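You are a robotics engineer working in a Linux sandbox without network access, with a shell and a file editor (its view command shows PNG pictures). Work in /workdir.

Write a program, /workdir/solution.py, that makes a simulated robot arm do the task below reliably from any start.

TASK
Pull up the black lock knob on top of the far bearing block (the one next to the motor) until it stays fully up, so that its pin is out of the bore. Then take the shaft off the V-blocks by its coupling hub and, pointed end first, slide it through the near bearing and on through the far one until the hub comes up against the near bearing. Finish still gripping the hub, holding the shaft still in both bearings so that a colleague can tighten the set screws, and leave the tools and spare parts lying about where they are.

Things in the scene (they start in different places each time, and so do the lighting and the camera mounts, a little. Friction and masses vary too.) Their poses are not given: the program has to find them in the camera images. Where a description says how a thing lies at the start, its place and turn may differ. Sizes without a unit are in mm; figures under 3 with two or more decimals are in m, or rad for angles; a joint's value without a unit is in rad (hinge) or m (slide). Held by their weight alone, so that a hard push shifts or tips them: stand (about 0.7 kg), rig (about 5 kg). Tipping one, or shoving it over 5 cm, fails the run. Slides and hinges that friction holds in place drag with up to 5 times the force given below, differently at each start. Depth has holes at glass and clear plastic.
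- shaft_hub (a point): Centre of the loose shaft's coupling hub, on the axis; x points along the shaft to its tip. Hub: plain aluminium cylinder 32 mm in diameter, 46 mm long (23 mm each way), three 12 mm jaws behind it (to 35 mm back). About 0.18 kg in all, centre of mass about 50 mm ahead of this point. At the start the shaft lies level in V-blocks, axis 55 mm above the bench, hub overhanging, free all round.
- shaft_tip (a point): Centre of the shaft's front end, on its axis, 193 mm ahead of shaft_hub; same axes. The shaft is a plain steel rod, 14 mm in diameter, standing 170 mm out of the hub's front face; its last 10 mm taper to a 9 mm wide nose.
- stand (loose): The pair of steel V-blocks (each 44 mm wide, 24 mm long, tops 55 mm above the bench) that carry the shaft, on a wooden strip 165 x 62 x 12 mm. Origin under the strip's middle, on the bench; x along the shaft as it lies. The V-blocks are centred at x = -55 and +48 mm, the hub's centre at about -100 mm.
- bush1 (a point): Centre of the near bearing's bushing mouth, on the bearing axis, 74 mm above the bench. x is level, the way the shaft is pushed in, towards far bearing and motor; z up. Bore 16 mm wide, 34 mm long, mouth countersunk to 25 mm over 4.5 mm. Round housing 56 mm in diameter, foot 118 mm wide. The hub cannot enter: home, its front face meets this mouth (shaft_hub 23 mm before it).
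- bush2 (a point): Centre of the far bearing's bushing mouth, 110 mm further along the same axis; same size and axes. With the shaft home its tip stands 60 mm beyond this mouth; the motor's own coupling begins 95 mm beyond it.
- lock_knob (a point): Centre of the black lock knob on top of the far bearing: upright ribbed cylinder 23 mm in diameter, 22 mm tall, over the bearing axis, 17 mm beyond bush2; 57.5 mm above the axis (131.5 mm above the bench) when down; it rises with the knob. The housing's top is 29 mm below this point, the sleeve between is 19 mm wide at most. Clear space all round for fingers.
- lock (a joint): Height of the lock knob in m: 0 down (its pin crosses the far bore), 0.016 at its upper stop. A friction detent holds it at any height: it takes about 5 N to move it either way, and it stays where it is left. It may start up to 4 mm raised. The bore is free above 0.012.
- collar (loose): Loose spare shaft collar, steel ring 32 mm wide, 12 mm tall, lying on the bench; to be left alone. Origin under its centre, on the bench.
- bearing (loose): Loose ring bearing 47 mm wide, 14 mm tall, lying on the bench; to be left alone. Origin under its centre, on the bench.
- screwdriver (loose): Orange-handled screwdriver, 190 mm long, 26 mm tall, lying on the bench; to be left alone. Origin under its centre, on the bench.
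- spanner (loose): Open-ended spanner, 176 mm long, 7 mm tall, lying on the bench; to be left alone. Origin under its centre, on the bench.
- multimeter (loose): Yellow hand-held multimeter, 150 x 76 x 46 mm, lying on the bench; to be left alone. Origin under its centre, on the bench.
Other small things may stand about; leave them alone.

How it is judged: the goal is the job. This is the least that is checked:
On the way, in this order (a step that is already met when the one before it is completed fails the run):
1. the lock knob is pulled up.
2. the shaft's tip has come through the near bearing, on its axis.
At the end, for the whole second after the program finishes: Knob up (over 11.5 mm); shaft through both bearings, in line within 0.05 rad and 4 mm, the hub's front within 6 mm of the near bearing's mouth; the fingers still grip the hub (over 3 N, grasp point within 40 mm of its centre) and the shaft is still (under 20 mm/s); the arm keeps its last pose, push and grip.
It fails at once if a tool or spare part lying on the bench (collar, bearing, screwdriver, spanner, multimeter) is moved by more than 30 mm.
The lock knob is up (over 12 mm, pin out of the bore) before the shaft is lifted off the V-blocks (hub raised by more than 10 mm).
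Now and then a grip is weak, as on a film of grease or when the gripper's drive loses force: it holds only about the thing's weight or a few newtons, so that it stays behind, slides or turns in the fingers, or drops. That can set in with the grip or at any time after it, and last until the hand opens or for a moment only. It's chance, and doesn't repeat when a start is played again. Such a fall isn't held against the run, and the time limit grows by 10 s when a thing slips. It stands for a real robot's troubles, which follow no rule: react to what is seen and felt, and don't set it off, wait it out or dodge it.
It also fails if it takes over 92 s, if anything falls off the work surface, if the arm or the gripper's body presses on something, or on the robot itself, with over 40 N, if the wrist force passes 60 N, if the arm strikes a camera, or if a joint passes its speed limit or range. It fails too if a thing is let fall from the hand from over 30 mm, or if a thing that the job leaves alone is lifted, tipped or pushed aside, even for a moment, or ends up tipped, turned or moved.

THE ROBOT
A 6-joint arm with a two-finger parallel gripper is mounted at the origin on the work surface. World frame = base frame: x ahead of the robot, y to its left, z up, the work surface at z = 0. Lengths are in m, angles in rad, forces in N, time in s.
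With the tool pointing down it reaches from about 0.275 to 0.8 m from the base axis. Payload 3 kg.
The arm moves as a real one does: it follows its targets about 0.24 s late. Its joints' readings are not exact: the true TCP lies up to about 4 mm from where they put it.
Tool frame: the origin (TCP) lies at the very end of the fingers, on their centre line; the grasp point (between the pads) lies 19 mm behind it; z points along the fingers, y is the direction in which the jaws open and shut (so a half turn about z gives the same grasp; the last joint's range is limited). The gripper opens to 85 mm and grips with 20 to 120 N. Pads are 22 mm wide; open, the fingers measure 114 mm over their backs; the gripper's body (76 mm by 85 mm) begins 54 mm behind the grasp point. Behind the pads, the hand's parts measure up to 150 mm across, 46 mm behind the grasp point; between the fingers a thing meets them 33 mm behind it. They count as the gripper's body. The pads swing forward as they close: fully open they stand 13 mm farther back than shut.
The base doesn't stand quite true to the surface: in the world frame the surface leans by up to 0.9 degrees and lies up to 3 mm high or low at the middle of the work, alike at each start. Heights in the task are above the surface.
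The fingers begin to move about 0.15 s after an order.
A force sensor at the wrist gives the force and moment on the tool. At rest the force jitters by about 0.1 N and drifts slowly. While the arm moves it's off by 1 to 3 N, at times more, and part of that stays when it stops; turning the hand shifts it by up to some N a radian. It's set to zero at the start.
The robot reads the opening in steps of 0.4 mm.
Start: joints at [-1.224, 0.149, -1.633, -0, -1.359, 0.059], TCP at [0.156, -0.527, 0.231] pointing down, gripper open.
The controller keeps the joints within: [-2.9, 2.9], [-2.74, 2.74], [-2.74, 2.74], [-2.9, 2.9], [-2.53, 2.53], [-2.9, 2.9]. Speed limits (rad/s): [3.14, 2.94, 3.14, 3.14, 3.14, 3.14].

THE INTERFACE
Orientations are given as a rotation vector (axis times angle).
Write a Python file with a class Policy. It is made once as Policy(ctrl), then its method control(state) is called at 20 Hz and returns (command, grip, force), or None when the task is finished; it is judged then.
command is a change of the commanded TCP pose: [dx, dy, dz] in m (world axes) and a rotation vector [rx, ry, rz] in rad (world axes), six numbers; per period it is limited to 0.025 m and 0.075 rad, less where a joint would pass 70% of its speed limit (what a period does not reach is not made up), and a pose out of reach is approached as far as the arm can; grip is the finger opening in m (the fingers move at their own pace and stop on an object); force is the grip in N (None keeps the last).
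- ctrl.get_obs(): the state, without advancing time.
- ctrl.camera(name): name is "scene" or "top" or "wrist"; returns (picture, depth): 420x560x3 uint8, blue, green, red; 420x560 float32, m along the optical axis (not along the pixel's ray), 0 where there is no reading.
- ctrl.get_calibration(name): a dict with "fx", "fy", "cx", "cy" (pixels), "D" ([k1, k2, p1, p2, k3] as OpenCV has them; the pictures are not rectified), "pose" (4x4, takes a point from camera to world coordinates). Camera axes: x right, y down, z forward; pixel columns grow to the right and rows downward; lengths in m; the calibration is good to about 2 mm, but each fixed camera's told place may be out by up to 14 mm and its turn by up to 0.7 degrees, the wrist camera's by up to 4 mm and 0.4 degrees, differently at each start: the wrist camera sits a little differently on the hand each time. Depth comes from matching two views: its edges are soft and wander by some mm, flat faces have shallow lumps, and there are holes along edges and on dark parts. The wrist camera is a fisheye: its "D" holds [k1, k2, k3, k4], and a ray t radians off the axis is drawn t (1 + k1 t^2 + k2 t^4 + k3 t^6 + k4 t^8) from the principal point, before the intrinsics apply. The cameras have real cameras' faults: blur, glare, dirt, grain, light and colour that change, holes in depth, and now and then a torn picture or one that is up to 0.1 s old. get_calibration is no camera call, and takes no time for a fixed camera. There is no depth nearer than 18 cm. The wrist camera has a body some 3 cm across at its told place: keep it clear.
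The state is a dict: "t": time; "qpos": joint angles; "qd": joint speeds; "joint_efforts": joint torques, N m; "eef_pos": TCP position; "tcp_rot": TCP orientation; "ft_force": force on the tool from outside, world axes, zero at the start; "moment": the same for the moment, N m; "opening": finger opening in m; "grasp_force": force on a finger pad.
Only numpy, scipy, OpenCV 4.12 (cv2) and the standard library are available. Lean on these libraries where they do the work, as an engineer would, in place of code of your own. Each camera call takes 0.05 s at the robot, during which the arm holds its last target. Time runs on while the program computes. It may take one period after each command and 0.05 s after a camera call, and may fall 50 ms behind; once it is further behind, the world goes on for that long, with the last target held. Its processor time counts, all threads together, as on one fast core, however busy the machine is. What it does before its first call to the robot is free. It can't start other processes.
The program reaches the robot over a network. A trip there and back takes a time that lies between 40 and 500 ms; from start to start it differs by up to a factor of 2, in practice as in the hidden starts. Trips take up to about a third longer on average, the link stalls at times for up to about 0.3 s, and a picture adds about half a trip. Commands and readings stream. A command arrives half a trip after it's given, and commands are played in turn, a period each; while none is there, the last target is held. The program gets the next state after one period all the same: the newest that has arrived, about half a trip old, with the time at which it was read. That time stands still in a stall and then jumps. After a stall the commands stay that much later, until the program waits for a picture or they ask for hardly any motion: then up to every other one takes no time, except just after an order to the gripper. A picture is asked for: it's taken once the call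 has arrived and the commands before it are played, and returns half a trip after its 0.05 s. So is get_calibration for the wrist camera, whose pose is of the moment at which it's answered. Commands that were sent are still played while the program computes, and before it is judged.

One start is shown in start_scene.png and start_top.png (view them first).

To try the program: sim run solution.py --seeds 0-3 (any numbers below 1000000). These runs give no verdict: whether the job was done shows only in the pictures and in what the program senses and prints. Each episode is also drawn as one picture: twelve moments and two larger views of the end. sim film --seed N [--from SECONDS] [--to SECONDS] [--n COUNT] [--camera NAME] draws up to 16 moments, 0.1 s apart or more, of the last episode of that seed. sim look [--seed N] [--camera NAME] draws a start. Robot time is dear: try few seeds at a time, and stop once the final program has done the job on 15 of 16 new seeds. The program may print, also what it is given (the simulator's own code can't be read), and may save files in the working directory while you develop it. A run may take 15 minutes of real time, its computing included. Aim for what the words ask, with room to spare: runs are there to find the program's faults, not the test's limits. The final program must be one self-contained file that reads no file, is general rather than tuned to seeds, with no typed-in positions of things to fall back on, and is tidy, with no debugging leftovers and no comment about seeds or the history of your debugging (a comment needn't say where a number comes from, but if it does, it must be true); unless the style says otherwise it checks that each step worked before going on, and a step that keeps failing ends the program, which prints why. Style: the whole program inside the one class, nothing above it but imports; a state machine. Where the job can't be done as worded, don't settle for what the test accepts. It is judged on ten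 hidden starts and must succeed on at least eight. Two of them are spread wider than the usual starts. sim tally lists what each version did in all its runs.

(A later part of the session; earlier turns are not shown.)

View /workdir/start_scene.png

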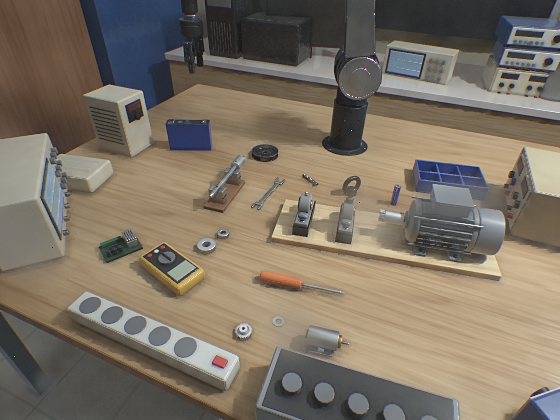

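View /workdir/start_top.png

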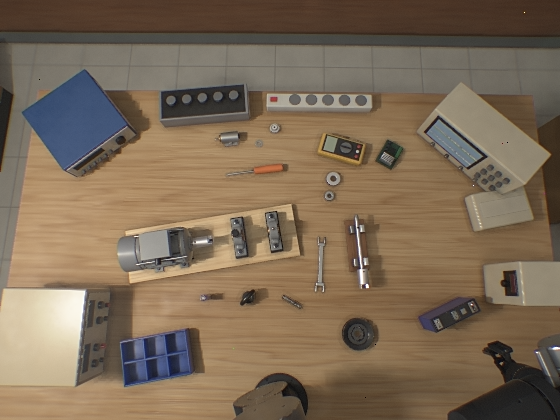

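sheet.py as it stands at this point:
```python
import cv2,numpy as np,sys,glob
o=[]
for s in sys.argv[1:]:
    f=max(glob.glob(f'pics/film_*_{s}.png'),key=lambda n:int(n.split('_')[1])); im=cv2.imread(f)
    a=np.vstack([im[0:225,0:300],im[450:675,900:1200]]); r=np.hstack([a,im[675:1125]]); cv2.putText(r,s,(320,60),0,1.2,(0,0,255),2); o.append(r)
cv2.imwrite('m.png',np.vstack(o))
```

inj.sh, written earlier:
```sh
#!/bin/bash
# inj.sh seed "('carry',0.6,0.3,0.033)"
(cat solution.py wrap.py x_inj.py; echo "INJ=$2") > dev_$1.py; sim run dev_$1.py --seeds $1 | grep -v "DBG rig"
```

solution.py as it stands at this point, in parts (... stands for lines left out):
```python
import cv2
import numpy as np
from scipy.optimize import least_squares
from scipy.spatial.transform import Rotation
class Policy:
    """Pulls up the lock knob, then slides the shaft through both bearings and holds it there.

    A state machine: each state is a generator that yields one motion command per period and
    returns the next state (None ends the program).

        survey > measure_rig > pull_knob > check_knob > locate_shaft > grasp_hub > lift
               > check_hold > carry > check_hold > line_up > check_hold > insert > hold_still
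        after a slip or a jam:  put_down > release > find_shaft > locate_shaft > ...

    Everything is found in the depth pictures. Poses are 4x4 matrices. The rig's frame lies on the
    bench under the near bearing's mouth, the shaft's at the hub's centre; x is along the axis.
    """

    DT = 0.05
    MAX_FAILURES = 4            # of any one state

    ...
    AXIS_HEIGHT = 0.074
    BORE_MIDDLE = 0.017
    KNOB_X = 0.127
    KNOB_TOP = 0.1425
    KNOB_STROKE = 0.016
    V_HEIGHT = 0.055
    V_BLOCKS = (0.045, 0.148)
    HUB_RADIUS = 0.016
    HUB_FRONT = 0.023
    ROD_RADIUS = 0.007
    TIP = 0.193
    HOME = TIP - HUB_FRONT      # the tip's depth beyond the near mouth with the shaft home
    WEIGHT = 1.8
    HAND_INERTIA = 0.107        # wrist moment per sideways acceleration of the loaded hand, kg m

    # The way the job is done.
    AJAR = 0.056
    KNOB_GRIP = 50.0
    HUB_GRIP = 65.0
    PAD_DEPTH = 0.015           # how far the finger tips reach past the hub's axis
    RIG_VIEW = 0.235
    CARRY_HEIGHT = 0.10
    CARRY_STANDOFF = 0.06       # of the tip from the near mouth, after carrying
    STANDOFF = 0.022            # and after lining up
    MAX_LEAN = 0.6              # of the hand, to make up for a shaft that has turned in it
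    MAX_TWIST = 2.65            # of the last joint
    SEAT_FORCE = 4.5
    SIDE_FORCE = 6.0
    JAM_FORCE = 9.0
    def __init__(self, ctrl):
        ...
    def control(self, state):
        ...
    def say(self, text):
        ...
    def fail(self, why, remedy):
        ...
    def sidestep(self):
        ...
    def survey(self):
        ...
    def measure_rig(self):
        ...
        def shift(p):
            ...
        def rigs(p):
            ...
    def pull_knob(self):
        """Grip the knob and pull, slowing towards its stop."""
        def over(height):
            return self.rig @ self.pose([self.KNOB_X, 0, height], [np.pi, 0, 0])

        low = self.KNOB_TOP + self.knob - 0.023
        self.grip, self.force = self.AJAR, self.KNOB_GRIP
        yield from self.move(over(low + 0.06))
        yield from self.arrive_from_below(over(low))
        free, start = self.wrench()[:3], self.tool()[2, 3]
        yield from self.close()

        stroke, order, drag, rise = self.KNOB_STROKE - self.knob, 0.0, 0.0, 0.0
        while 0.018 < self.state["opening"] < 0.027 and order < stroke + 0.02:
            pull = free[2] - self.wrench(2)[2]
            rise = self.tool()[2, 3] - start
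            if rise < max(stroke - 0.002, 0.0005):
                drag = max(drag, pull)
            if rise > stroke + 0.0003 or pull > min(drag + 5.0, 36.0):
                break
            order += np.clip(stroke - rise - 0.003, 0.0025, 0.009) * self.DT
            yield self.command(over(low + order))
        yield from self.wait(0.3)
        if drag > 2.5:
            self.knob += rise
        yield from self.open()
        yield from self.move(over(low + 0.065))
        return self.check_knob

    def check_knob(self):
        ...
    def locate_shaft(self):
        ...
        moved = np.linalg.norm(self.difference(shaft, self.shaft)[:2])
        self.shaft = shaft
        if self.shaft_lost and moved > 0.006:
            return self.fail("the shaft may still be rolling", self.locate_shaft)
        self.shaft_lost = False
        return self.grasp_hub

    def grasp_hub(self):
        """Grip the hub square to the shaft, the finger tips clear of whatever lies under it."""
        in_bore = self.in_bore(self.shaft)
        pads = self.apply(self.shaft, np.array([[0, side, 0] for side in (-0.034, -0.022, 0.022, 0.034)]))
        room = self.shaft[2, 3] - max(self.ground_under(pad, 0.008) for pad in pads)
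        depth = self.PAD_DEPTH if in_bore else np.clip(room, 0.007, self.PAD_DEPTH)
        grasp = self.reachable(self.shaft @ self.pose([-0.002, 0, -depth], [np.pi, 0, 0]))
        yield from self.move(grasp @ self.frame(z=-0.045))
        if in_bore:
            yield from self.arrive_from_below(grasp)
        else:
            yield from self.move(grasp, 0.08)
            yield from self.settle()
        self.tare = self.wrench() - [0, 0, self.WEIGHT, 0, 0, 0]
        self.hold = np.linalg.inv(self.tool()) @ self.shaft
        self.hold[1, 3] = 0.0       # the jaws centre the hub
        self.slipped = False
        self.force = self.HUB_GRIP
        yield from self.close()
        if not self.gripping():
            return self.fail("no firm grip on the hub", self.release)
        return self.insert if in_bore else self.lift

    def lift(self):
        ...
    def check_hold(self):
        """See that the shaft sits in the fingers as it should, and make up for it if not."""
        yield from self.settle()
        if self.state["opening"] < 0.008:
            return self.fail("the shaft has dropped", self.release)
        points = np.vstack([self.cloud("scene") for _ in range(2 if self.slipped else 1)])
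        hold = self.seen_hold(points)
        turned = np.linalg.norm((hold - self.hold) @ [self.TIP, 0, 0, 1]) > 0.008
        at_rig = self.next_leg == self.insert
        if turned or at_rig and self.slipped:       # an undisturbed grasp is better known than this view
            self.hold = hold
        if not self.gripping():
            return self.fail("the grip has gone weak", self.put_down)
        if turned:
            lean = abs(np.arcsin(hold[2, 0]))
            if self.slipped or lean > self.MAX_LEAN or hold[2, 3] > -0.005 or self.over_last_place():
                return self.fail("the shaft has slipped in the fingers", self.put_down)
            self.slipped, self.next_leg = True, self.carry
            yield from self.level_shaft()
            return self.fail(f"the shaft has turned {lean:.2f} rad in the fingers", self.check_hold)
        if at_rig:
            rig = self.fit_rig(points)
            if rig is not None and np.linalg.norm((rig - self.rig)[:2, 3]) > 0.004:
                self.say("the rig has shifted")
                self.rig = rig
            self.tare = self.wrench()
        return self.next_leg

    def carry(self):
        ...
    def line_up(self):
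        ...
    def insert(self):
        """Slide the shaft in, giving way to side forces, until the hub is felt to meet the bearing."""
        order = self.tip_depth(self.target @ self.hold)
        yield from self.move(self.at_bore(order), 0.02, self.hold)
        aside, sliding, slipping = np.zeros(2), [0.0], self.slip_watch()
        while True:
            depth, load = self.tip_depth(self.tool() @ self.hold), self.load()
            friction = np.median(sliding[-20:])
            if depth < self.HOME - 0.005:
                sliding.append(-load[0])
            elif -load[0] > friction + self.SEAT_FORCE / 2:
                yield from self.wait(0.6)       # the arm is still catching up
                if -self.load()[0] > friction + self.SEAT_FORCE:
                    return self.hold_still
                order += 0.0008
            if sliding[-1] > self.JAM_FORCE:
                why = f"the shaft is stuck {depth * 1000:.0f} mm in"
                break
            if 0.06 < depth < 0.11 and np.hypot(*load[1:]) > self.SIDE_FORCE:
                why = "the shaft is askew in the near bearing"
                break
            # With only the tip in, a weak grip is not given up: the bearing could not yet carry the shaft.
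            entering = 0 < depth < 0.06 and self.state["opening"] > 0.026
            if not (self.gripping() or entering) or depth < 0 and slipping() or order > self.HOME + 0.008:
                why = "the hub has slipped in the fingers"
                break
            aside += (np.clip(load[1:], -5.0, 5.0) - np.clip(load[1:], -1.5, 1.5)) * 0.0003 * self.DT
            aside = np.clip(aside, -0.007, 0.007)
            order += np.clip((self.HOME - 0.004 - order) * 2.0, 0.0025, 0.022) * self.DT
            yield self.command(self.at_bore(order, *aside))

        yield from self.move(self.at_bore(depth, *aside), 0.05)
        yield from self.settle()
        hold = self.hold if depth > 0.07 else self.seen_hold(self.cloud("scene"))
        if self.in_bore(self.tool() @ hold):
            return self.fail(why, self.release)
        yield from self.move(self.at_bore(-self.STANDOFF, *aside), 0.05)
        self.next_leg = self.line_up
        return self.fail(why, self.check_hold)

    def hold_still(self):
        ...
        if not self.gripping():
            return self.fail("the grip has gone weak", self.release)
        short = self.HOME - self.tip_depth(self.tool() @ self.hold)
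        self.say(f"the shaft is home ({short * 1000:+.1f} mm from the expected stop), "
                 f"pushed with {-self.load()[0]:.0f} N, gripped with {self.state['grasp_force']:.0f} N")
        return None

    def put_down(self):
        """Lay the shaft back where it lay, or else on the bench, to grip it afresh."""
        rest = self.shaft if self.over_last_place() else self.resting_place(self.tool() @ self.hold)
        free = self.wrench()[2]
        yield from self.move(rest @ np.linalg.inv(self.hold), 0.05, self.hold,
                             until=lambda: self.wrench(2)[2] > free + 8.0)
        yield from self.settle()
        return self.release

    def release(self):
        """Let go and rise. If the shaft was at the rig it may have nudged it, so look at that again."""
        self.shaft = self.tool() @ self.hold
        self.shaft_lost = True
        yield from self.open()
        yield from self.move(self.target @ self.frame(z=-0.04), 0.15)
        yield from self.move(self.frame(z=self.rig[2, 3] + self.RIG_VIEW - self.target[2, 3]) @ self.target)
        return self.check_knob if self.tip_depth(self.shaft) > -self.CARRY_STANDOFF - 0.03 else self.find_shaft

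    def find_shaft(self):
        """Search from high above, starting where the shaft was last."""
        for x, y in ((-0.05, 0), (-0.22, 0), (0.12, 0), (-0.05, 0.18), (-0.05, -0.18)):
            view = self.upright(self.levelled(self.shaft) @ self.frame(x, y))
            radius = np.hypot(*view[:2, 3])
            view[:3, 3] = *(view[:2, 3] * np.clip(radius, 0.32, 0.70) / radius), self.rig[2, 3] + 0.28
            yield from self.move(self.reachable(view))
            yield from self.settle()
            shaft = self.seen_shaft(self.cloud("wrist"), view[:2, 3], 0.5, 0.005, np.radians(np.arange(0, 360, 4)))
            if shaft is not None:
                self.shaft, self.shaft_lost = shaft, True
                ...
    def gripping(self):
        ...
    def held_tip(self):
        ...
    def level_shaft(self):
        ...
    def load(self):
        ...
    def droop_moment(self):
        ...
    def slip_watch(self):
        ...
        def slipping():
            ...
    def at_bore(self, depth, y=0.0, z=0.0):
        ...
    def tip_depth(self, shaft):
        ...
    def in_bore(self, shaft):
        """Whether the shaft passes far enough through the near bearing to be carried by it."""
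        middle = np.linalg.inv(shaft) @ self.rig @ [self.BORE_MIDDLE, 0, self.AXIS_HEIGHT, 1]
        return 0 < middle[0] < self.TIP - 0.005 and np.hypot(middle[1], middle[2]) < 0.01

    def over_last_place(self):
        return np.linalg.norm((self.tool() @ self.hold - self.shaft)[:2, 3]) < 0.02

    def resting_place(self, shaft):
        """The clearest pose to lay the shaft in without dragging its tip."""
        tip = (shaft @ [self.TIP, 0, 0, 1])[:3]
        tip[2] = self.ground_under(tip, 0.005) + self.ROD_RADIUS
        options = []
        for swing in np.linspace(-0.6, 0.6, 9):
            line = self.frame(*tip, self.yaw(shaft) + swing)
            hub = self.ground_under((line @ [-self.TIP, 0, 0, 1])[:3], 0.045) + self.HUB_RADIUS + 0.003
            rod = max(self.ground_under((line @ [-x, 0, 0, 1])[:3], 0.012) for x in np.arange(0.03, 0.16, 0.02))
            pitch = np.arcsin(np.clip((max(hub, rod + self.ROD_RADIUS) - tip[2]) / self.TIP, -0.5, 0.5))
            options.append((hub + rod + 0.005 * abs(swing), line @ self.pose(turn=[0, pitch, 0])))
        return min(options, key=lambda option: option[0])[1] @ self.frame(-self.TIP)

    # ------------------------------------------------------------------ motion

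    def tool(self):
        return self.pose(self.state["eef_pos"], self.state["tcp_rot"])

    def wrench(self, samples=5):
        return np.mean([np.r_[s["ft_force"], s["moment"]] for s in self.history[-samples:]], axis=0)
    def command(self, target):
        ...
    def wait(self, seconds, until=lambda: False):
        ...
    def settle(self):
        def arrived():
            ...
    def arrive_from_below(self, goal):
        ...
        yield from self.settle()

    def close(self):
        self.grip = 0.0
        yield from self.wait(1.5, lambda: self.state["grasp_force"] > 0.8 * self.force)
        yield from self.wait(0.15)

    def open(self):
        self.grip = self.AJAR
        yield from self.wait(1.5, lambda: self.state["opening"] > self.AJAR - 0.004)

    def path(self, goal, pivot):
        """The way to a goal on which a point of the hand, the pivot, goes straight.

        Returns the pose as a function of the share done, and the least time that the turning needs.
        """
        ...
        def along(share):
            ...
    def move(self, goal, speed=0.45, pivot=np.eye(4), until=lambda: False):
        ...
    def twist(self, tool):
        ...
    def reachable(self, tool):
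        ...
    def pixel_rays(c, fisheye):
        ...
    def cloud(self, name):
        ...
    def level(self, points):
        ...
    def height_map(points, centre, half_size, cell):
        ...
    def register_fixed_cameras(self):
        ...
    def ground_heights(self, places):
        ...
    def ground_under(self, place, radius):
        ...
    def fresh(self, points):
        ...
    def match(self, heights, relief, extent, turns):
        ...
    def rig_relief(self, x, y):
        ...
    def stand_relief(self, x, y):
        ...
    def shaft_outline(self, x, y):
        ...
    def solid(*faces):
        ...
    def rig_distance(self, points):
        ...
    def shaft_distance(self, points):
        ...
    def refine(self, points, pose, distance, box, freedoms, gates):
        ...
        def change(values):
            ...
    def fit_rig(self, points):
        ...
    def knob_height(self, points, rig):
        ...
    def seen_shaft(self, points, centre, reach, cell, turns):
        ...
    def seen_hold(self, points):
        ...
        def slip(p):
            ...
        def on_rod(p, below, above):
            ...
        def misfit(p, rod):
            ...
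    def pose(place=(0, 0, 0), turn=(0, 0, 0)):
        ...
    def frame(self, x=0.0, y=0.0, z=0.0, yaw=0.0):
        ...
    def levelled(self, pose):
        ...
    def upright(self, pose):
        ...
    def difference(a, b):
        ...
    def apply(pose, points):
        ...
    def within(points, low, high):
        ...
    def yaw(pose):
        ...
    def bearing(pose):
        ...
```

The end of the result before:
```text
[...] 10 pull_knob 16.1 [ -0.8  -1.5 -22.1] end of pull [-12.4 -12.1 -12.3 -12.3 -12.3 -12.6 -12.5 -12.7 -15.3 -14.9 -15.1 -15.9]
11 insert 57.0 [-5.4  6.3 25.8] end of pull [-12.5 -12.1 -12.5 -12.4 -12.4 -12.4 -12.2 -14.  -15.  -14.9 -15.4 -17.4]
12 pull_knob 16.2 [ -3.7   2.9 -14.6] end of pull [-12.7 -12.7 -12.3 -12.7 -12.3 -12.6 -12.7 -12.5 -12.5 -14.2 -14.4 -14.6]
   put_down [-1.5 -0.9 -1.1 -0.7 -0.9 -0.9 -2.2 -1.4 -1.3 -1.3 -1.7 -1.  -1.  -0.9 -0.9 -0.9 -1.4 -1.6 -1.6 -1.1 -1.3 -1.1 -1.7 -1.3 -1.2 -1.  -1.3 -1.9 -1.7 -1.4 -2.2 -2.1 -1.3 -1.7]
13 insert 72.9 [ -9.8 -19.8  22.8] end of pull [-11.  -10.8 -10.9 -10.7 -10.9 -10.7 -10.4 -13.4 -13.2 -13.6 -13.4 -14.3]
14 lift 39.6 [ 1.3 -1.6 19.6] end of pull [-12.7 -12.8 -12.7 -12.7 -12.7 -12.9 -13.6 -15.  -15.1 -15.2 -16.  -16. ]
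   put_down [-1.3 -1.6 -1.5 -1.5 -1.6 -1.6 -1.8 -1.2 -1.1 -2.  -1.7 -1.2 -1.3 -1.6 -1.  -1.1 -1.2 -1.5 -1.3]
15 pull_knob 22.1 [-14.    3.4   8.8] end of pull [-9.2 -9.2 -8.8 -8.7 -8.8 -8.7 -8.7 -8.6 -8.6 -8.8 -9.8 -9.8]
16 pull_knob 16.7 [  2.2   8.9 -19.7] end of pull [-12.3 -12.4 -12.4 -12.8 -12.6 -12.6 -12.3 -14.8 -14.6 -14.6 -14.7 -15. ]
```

```bash
cd /workdir; python3 - <<'E'
s=open('solution.py').read()
def rep(a,b):
    global s
    assert s.count(a)==1,a; s=s.replace(a,b)
rep("rise > stroke + 0.0003 or","rise > stroke + 0.0009 or")
rep("np.clip(stroke - rise - 0.003, 0.0025, 0.009)","np.clip(stroke - rise - 0.0015, 0.0018, 0.009)")
rep("AJAR = 0.056","AJAR = 0.052")
rep('''        rest = self.shaft if self.over_last_place() else self.resting_place(self.tool() @ self.hold)
''','''        if self.over_last_place():
            rest = self.frame(z=0.005) @ self.shaft     # just short, so as not to press on the stand
        else:
            rest = self.resting_place(self.tool() @ self.hold)
''')
rep('''        if turned or at_rig and self.slipped:       # an undisturbed grasp is better known than this view
''','''        # An undisturbed grasp is better known than this view can show it.
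        if turned or not self.gripping() or at_rig and self.slipped:
''')
open('solution.py','w').write(s)
E
sim run solution.py --seeds 200-203; python3 sheet.py 200 201 202 203
```

View /workdir/m.png

```text
seed 200: ran (46.96 s, 0.92 s of it while the program computed)
  peaks (forces smoothed over 0.04 s; joint_speed as a share of its limit): {'wrist_N': 21.3, 'joint_speed': 0.45}
  printed:
    [ 19.3 s] check_knob: the knob is 16.1 mm up, as seen
    [ 45.5 s] hold_still: the shaft is home (-0.8 mm from the expected stop), pushed with 8 N, gripped with 65 N
seed 201: ran (46.26 s, 1.15 s of it while the program computed)
  peaks (forces smoothed over 0.04 s; joint_speed as a share of its limit): {'wrist_N': 22.87, 'joint_speed': 0.45}
  printed:
    [ 19.1 s] check_knob: the knob is 16.1 mm up, as seen
    [ 44.8 s] hold_still: the shaft is home (-1.1 mm from the expected stop), pushed with 8 N, gripped with 66 N
seed 202: stopped at 36.83 s: the force at the wrist passed 60 N (36.83 s, 0.99 s of it while the program computed)
  peaks (forces smoothed over 0.04 s; joint_speed as a share of its limit): {'wrist_N': 60.07, 'joint_speed': 0.45}
  printed:
    [ 18.9 s] check_knob: the knob is 16.1 mm up, as seen
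    [ 26.1 s] carry: the shaft's weight seems to have shifted
    [ 27.2 s] check_hold: the shaft has slipped in the fingers
seed 203: ran (49.79 s, 0.73 s of it while the program computed)
  peaks (forces smoothed over 0.04 s; joint_speed as a share of its limit): {'wrist_N': 15.71, 'joint_speed': 0.45}
  printed:
    [ 18.5 s] check_knob: the knob is 16.1 mm up, as seen
    [ 32.5 s] insert: the hub has slipped in the fingers
    [ 48.3 s] hold_still: the shaft is home (-0.6 mm from the expected stop), pushed with 10 N, gripped with 66 N
seed 200 drawn, picture: /workdir/pics/film_25_200.png
seed 201 drawn, picture: /workdir/pics/film_25_201.png
seed 202 drawn, picture: /workdir/pics/film_25_202.png
seed 203 drawn, picture: /workdir/pics/film_25_203.png
4 run
```

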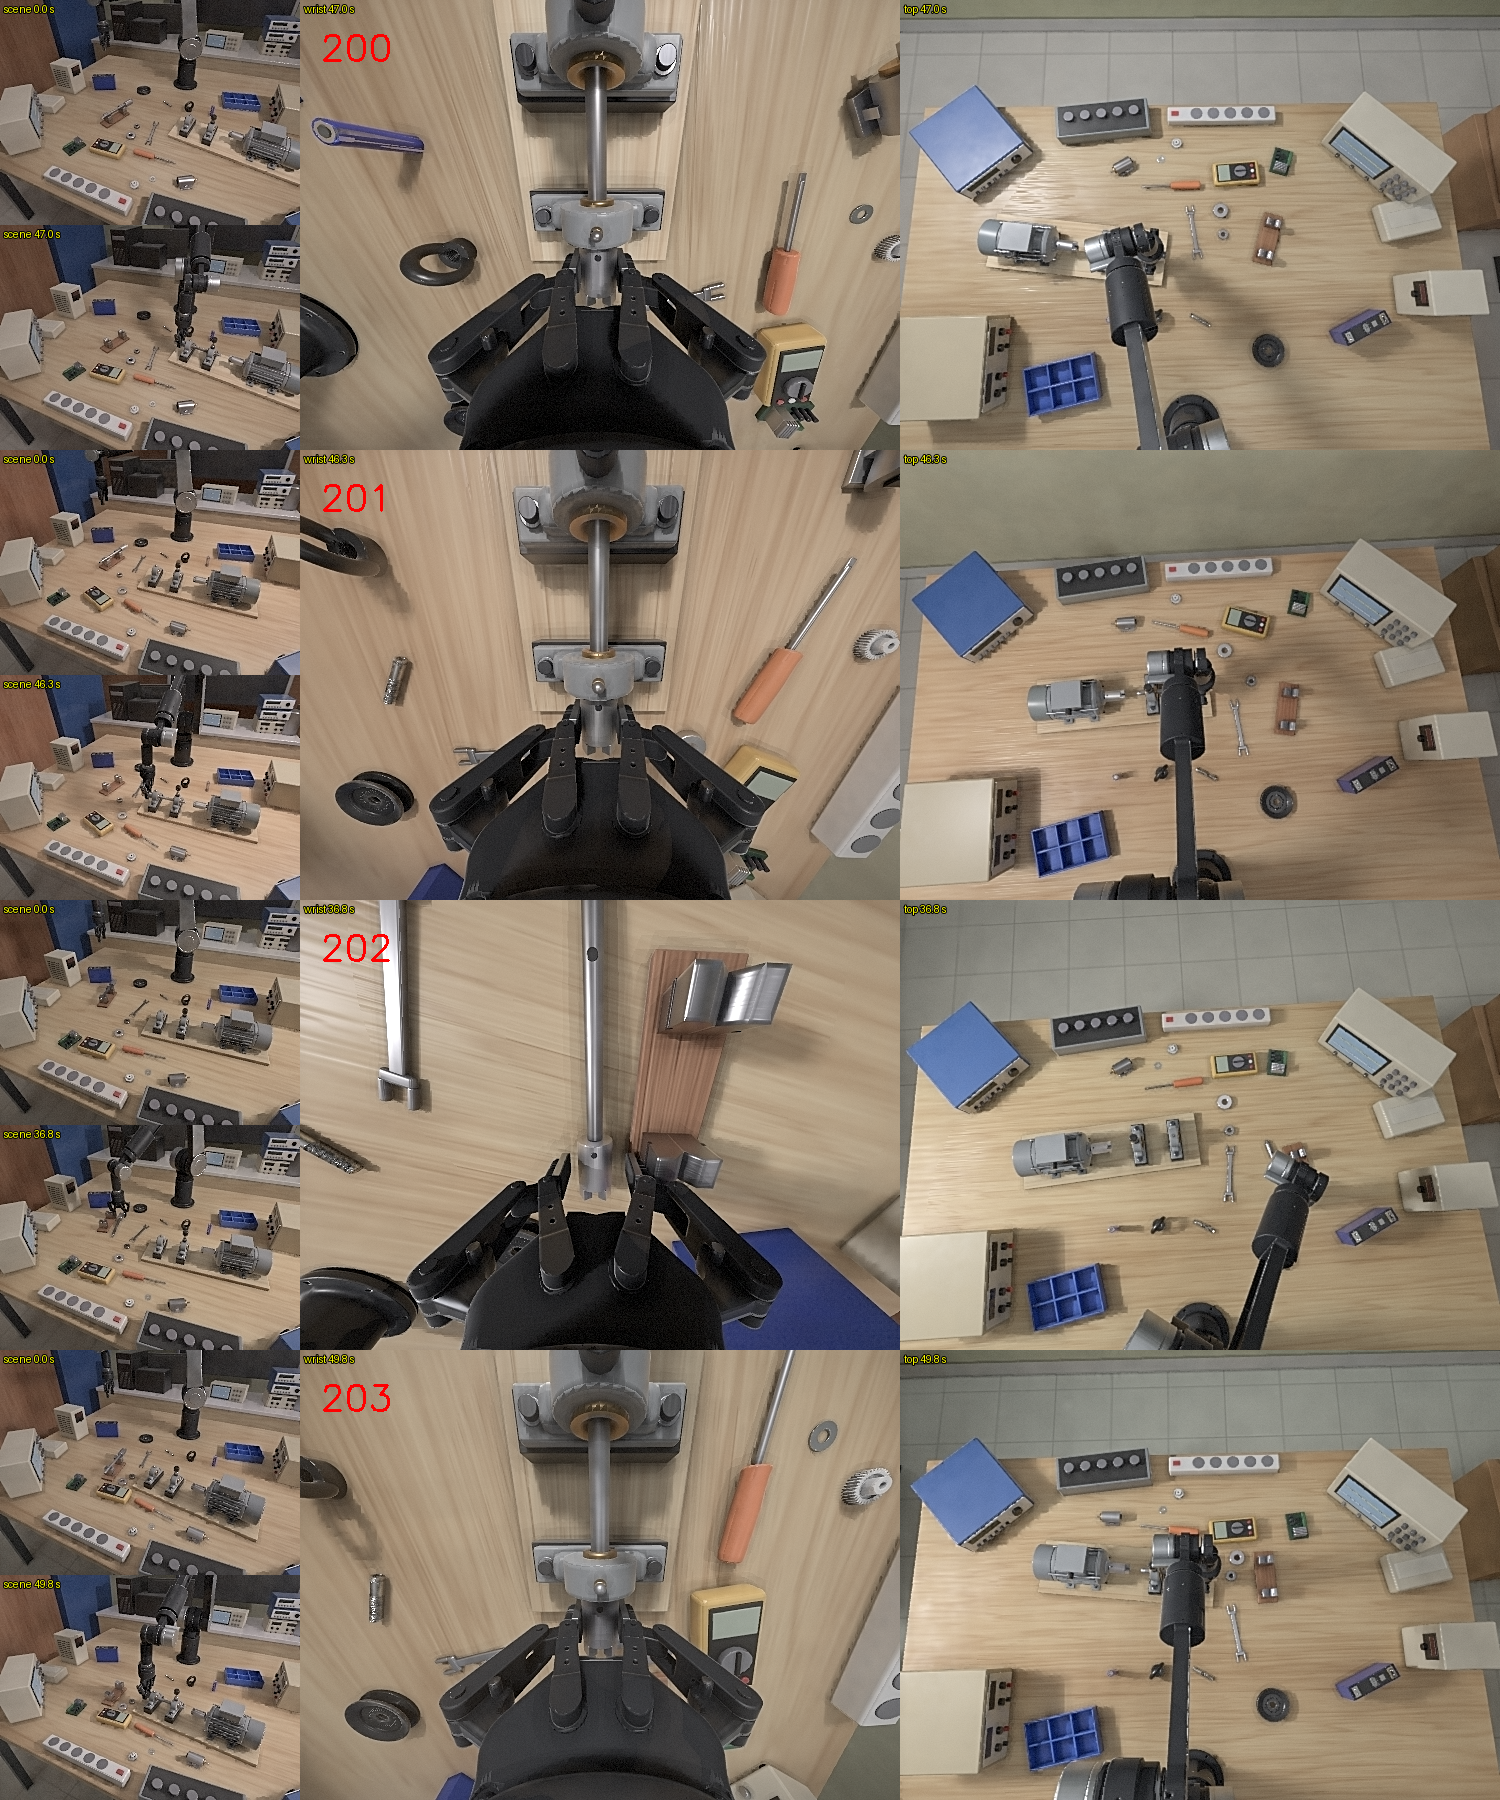

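```bash
cd /workdir; sim film --seed 202 --from 25.2 --to 31.2 --n 16 --camera wrist;  sim film --seed 202 --from 35 --to 36.8 --n 8 --camera scene; sim film --seed 203 --from 31 --to 36 --n 8 --camera wrist
```

View /workdir/pics/part_4_202.png

View /workdir/pics/part_6_203.png

```text
picture: /workdir/pics/part_4_202.png
picture: /workdir/pics/part_5_202.png
picture: /workdir/pics/part_6_203.png
```

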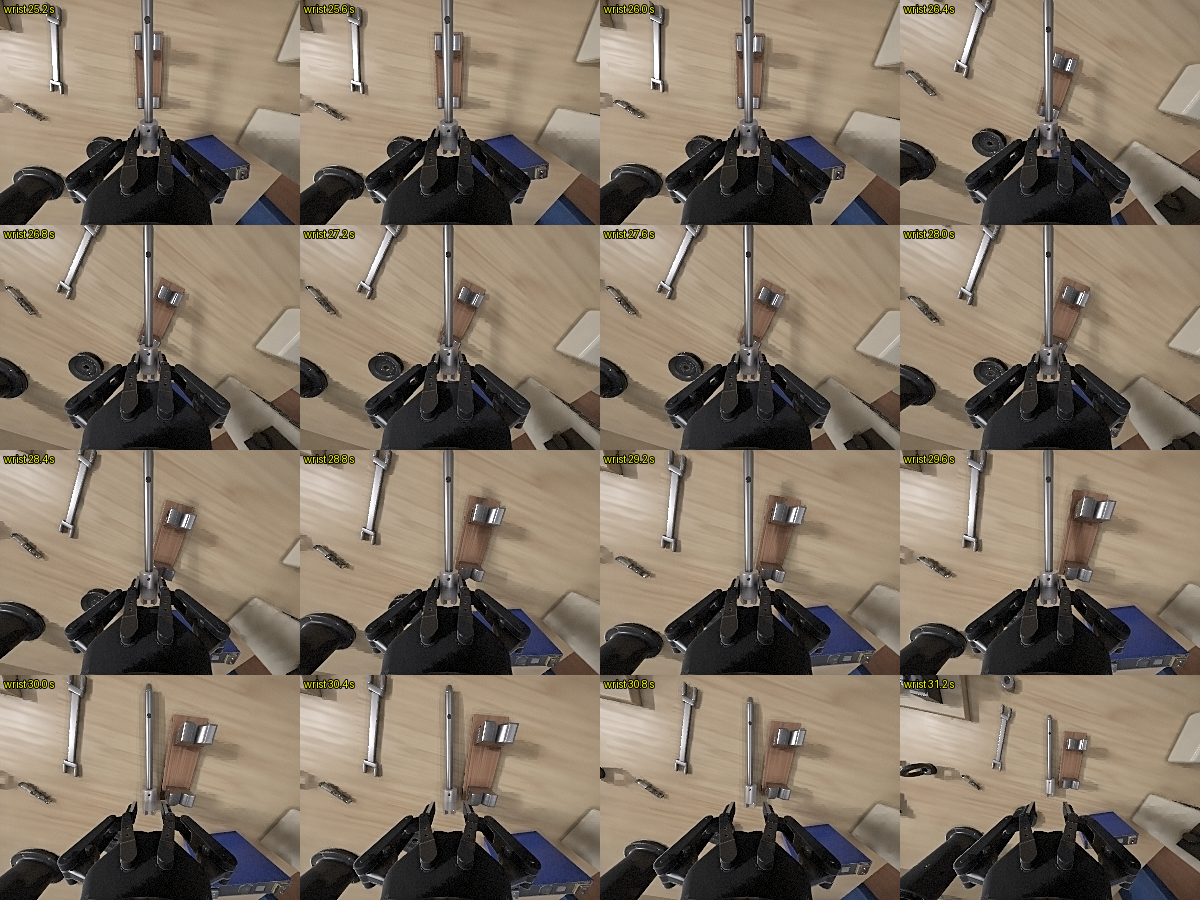

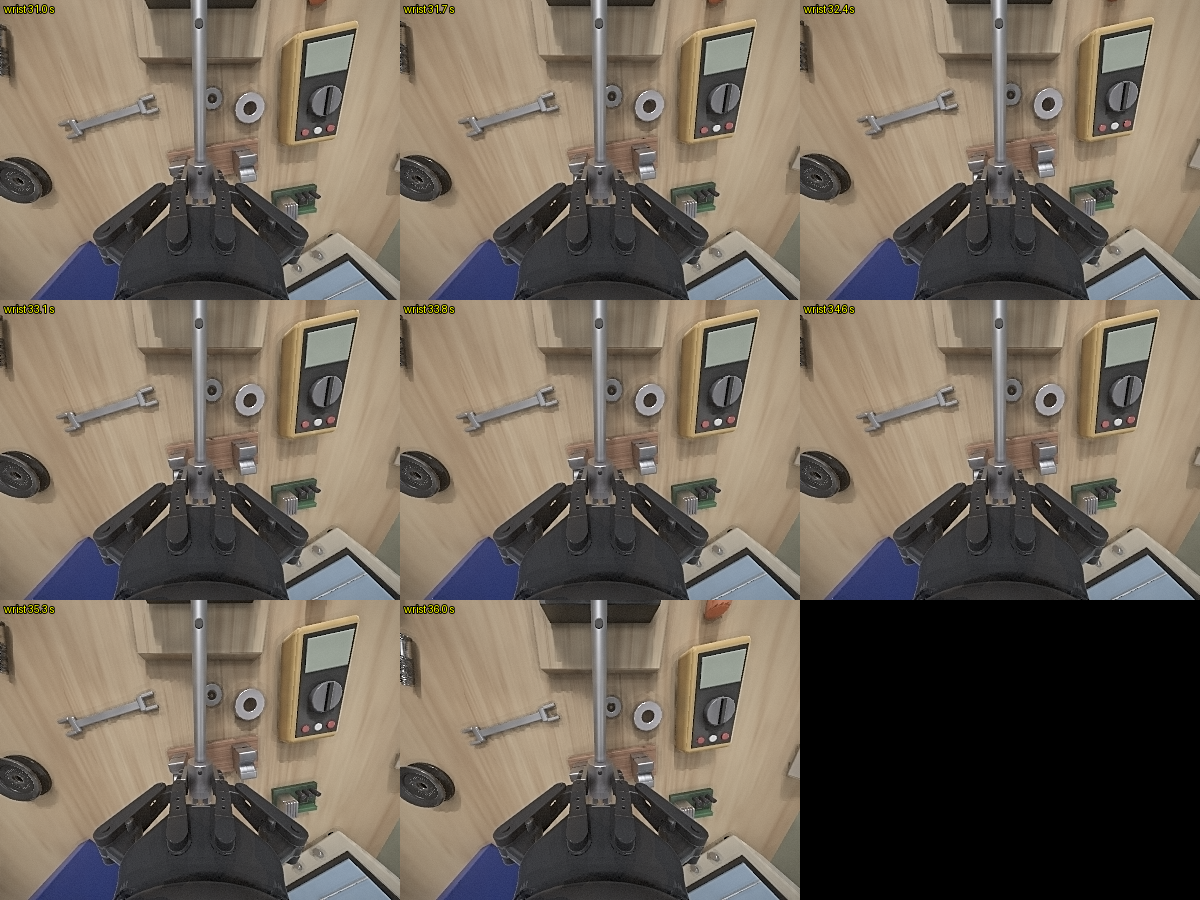

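```bash
cd /workdir; python3 - <<'E'
s=open('solution.py').read()
def rep(a,b):
    global s
    assert s.count(a)==1,a; s=s.replace(a,b)
def between(a,b,new):
    global s
    i=s.index(a); j=s.index(b,i); s=s[:i]+new+s[j:]
between("    def grasp_hub","    def lift",'''    def grasp_hub(self):
        """Grip the hub square to the shaft, with the hand clear of whatever lies beside it."""
        in_bore = self.in_bore(self.shaft)
        options = ((-0.002, self.AJAR), (-0.002, 0.041), (-0.012, 0.041), (0.006, 0.041))
        grasp = self.free_grasp(options, 0.009)
        if grasp is None:
            return self.fail("no room for the fingers beside the hub", self.shift_shaft)
        if not (yield from self.reach(*grasp, from_below=in_bore)):
            return self.fail("the hand met something beside the hub", self.shift_shaft)
        self.tare = self.wrench() - [0, 0, self.WEIGHT, 0, 0, 0]
        yield from self.take_hold()
        if not self.gripping():
            return self.fail("no firm grip on the hub", self.release)
        return self.insert if in_bore else self.lift

''')
between("    def put_down","    def release",'''    def put_down(self):
        """Lay the shaft back where it lay, or else on the bench, to grip it afresh."""
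        if self.over_last_place():
            yield from self.lay(self.frame(z=0.005) @ self.shaft)       # just short, not to press on the stand
        else:
            yield from self.lay_in_the_open()
        return self.release

    def shift_shaft(self):
        """Move a fallen shaft by its rod to where its hub can be gripped."""
        if self.in_bore(self.shaft):
            return self.fail("the shaft hangs in the bearing, out of reach", self.find_shaft)
        grasp = self.free_grasp([(x, 0.026) for x in (0.05, 0.065, 0.08, 0.095, 0.11)], 0.005)
        if grasp is None or not (yield from self.reach(*grasp)):
            return self.fail("no room for the fingers beside the rod", self.find_shaft)
        yield from self.take_hold()
        if not 0.009 < self.state["opening"] < 0.018:
            return self.fail("no grip on the rod", self.release)
        yield from self.move(self.frame(z=0.07) @ self.target, 0.12)
        yield from self.settle()
        yield from self.lay_in_the_open()
        return self.release

''')
between("    def resting_place","    # ------------------------------------------------------------------ motion",'''    def lay_in_the_open(self):
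        """Swing the shaft about its tip, which may be on the bench, to the clearest place, and lay it there."""
        shaft = self.tool() @ self.hold
        tip = self.levelled(shaft @ self.frame(self.TIP))
        stations = np.arange(0.0, 0.16, 0.02)
        options = []
        for side in (-1, 1):
            for swing in side * np.arange(0, 1.1, 0.15):
                swung = tip @ self.frame(yaw=swing) @ np.linalg.inv(tip) @ shaft
                rod = self.apply(swung, np.outer(stations, [1, 0, 0]))
                under = np.array([self.ground_under(point, 0.012) for point in rod])
                if swing and ((under > rod[:, 2] - self.ROD_RADIUS).any() or np.hypot(*swung[:2, 3]) < 0.3):
                    break
                hub = (tip @ self.frame(yaw=swing) @ [-self.TIP, 0, 0, 1])[:3]
                around = [self.ground_under(hub, radius) for radius in (0.04, 0.06, 0.08)]
                hub[2] = max(around[0] + self.HUB_RADIUS + 0.002, under.max() + self.ROD_RADIUS)
                cost = under.max() + np.dot(around, (1, 0.6, 0.3)) + 0.005 * abs(swing)
                options.append((cost, swung, self.frame(*hub, self.yaw(swung))))
        _, swung, rest = min(options, key=lambda option: option[0])
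        yield from self.move(swung @ np.linalg.inv(self.hold), 0.12, self.held_tip())
        yield from self.lay(rest)

    def lay(self, rest):
        """Lower the shaft with the hand square to its place; if it has turned in the fingers it turns back."""
        self.hold = self.pose(self.hold[:3, 3], [np.pi, 0, 0] if self.hold[0, 0] > 0 else [0, np.pi, 0])
        goal = rest @ np.linalg.inv(self.hold)
        free = self.wrench()[2]
        for height, speed in ((0.012, 0.06), (0.0, 0.012)):
            leg = self.frame(z=np.clip(self.target[2, 3] - goal[2, 3], 0, height)) @ goal
            if (yield from self.move(leg, speed, until=lambda: self.wrench(2)[2] > free + 11.0)):
                yield from self.move(self.tool())
                break
        yield from self.settle()

    # ------------------------------------------------------------------ taking hold

    def clearance(self, tool, opening, margin=0.0):
        """How far the hand could go down before a finger or its linkage met the mapped ground."""
        x, share = np.mgrid[-1:1:9j, 0:1:8j].reshape(2, -1)
        pad = np.c_[x * (0.011 + margin), opening / 2 + share * (0.014 + margin), 0 * x]
        link = np.c_[x * (0.02 + margin), opening / 2 + 0.01 + share * (0.036 + margin), -0.028 - share * 0.035]
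        half = np.vstack([pad, link])
        points = self.apply(tool, np.vstack([half, half * [1, -1, 1]]))
        return (points[:, 2] - self.ground_heights(points)).min()

    def free_grasp(self, options, least_depth):
        """The tool pose and opening for the first (place along the shaft, opening) that has room."""
        for x, opening in options:
            tool = self.reachable(self.shaft @ self.pose([x, 0, 0], [np.pi, 0, 0]))
            room = self.clearance(tool, opening)
            if room > least_depth:
                return tool @ self.frame(z=min(room, self.PAD_DEPTH)), opening
        return None

    def reach(self, grasp, opening, from_below=False):
        """Bring the open fingers down to a grasp, creeping where it is tight. Returns False if stopped."""
        self.grip = opening
        tight = -self.clearance(grasp, opening, margin=0.008)
        above = grasp @ self.frame(z=-max(0.045, tight + 0.02))
        yield from self.move(above)
        if from_below and tight < -0.006:
            yield from self.arrive_from_below(grasp)
            return True
        yield from self.move(grasp @ self.frame(z=-tight - 0.003) if tight > -0.003 else grasp, 0.08)
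        yield from self.settle()
        if tight > -0.003:
            free = self.wrench()
            if (yield from self.move(grasp, 0.008, until=lambda: np.linalg.norm((self.wrench(2) - free)[:3]) > 4.0)):
                stopped = self.tool() @ self.frame(z=-0.002)
                if stopped[2, 3] > grasp[2, 3] + 0.006:
                    yield from self.move(above, 0.15)
                    return False
                yield from self.move(stopped)
            yield from self.settle()
        return True

    def take_hold(self):
        self.hold = np.linalg.inv(self.tool()) @ self.shaft
        self.hold[1, 3] = 0.0       # the jaws centre the shaft
        self.slipped = False
        self.force = self.HUB_GRIP
        yield from self.close()

''')
rep('''    def open(self):
        self.grip = self.AJAR
        yield from self.wait(1.5, lambda: self.state["opening"] > self.AJAR - 0.004)
''','''    def open(self, width):
        self.grip = width
        yield from self.wait(1.5, lambda: self.state["opening"] > width - 0.003)
''')
rep('''            self.knob += rise
        yield from self.open()''','''            self.knob += rise
        yield from self.open(self.AJAR)''')
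rep('''        yield from self.open()
        yield from self.move(self.target @''','''        yield from self.open(0.03 if self.state["opening"] < 0.018 else 0.043)
        yield from self.move(self.target @''')
rep('''        aside, sliding, slipping = np.zeros(2), [0.0], self.slip_watch()
''','''        aside, speed, sliding, slipping = np.zeros(2), 0.004, [0.0], self.slip_watch()
''')
rep('''            order += np.clip((self.HOME - 0.004 - order) * 2.0, 0.0025, 0.022) * self.DT
''','''            speed = min(speed * 1.05, 0.022)        # a brisk start would make the arm dip
            order += np.clip((self.HOME - 0.004 - order) * 2.0, 0.0025, speed) * self.DT
''')
rep("PAD_DEPTH = 0.015 ","PAD_DEPTH = 0.014 ")
rep("        after a slip or a jam:  put_down > release > find_shaft > locate_shaft > ...\n","        after a slip or a jam:   put_down > release > find_shaft > locate_shaft > ...\n        if the hub is hemmed in: shift_shaft > release > ...\n")
open('solution.py','w').write(s)
E
awk 'length>120' solution.py
./inj.sh 202 "('carry',0.25,99,0.0318)" > a.txt;  ./inj.sh 13 "('carry',0.35,0.5,0.04)" > c.txt; cat a.txt c.txt | cut -c1-160
```

```text
seed 202: ran (63.29 s, 1.74 s of it while the program computed)
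  peaks (forces smoothed over 0.04 s; joint_speed as a share of its limit): {'wrist_N': 16.28, 'joint_speed': 0.45}
  printed:
    [ 18.7 s] check_knob: the knob is 16.1 mm up, as seen
    INJECT 25.6833 ('carry', 0.25, 99, 0.0318)
    [ 26.4 s] carry: the shaft's weight seems to have shifted
    [ 27.5 s] check_hold: the grip has gone weak
    [ 61.9 s] hold_still: the shaft is home (-1.1 mm from the expected stop), pushed with 9 N, gripped with 66 N
    log 17
    [64.4, 64.4, 64.4, 64.4, 64.4, 64.4, 13.8, 3.9, 3.7, 4.0, 4.7, 4.2, 3.9, 3.7, 3.8, 3.9, 3.9, 3.9, 3.9, 3.9, 3.9, 3.9, 3.9, 3.9, 3.9, 3.9, 3.9, 3.9, 3.9, 3.9
seed 202 drawn, picture: /workdir/pics/film_26_202.png
1 run
seed 13: ran (56.52 s, 1.18 s of it while the program computed)
  peaks (forces smoothed over 0.04 s; joint_speed as a share of its limit): {'wrist_N': 22.89, 'joint_speed': 0.45}
  printed:
    [ 18.7 s] check_knob: the knob is 16.0 mm up, as seen
    INJECT 25.5833 ('carry', 0.35, 0.5, 0.04)
    [ 25.9 s] carry: the shaft's weight seems to have shifted
    [ 26.9 s] check_hold: the shaft has dropped
    [ 55.1 s] hold_still: the shaft is home (-1.0 mm from the expected stop), pushed with 9 N, gripped with 65 N
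    log 18
    [65.3, 65.3, 65.3, 65.3, 65.3, 65.3, 0.0, 0.0, 0.0]
seed 13 drawn, picture: /workdir/pics/film_27_13.png
1 run
```

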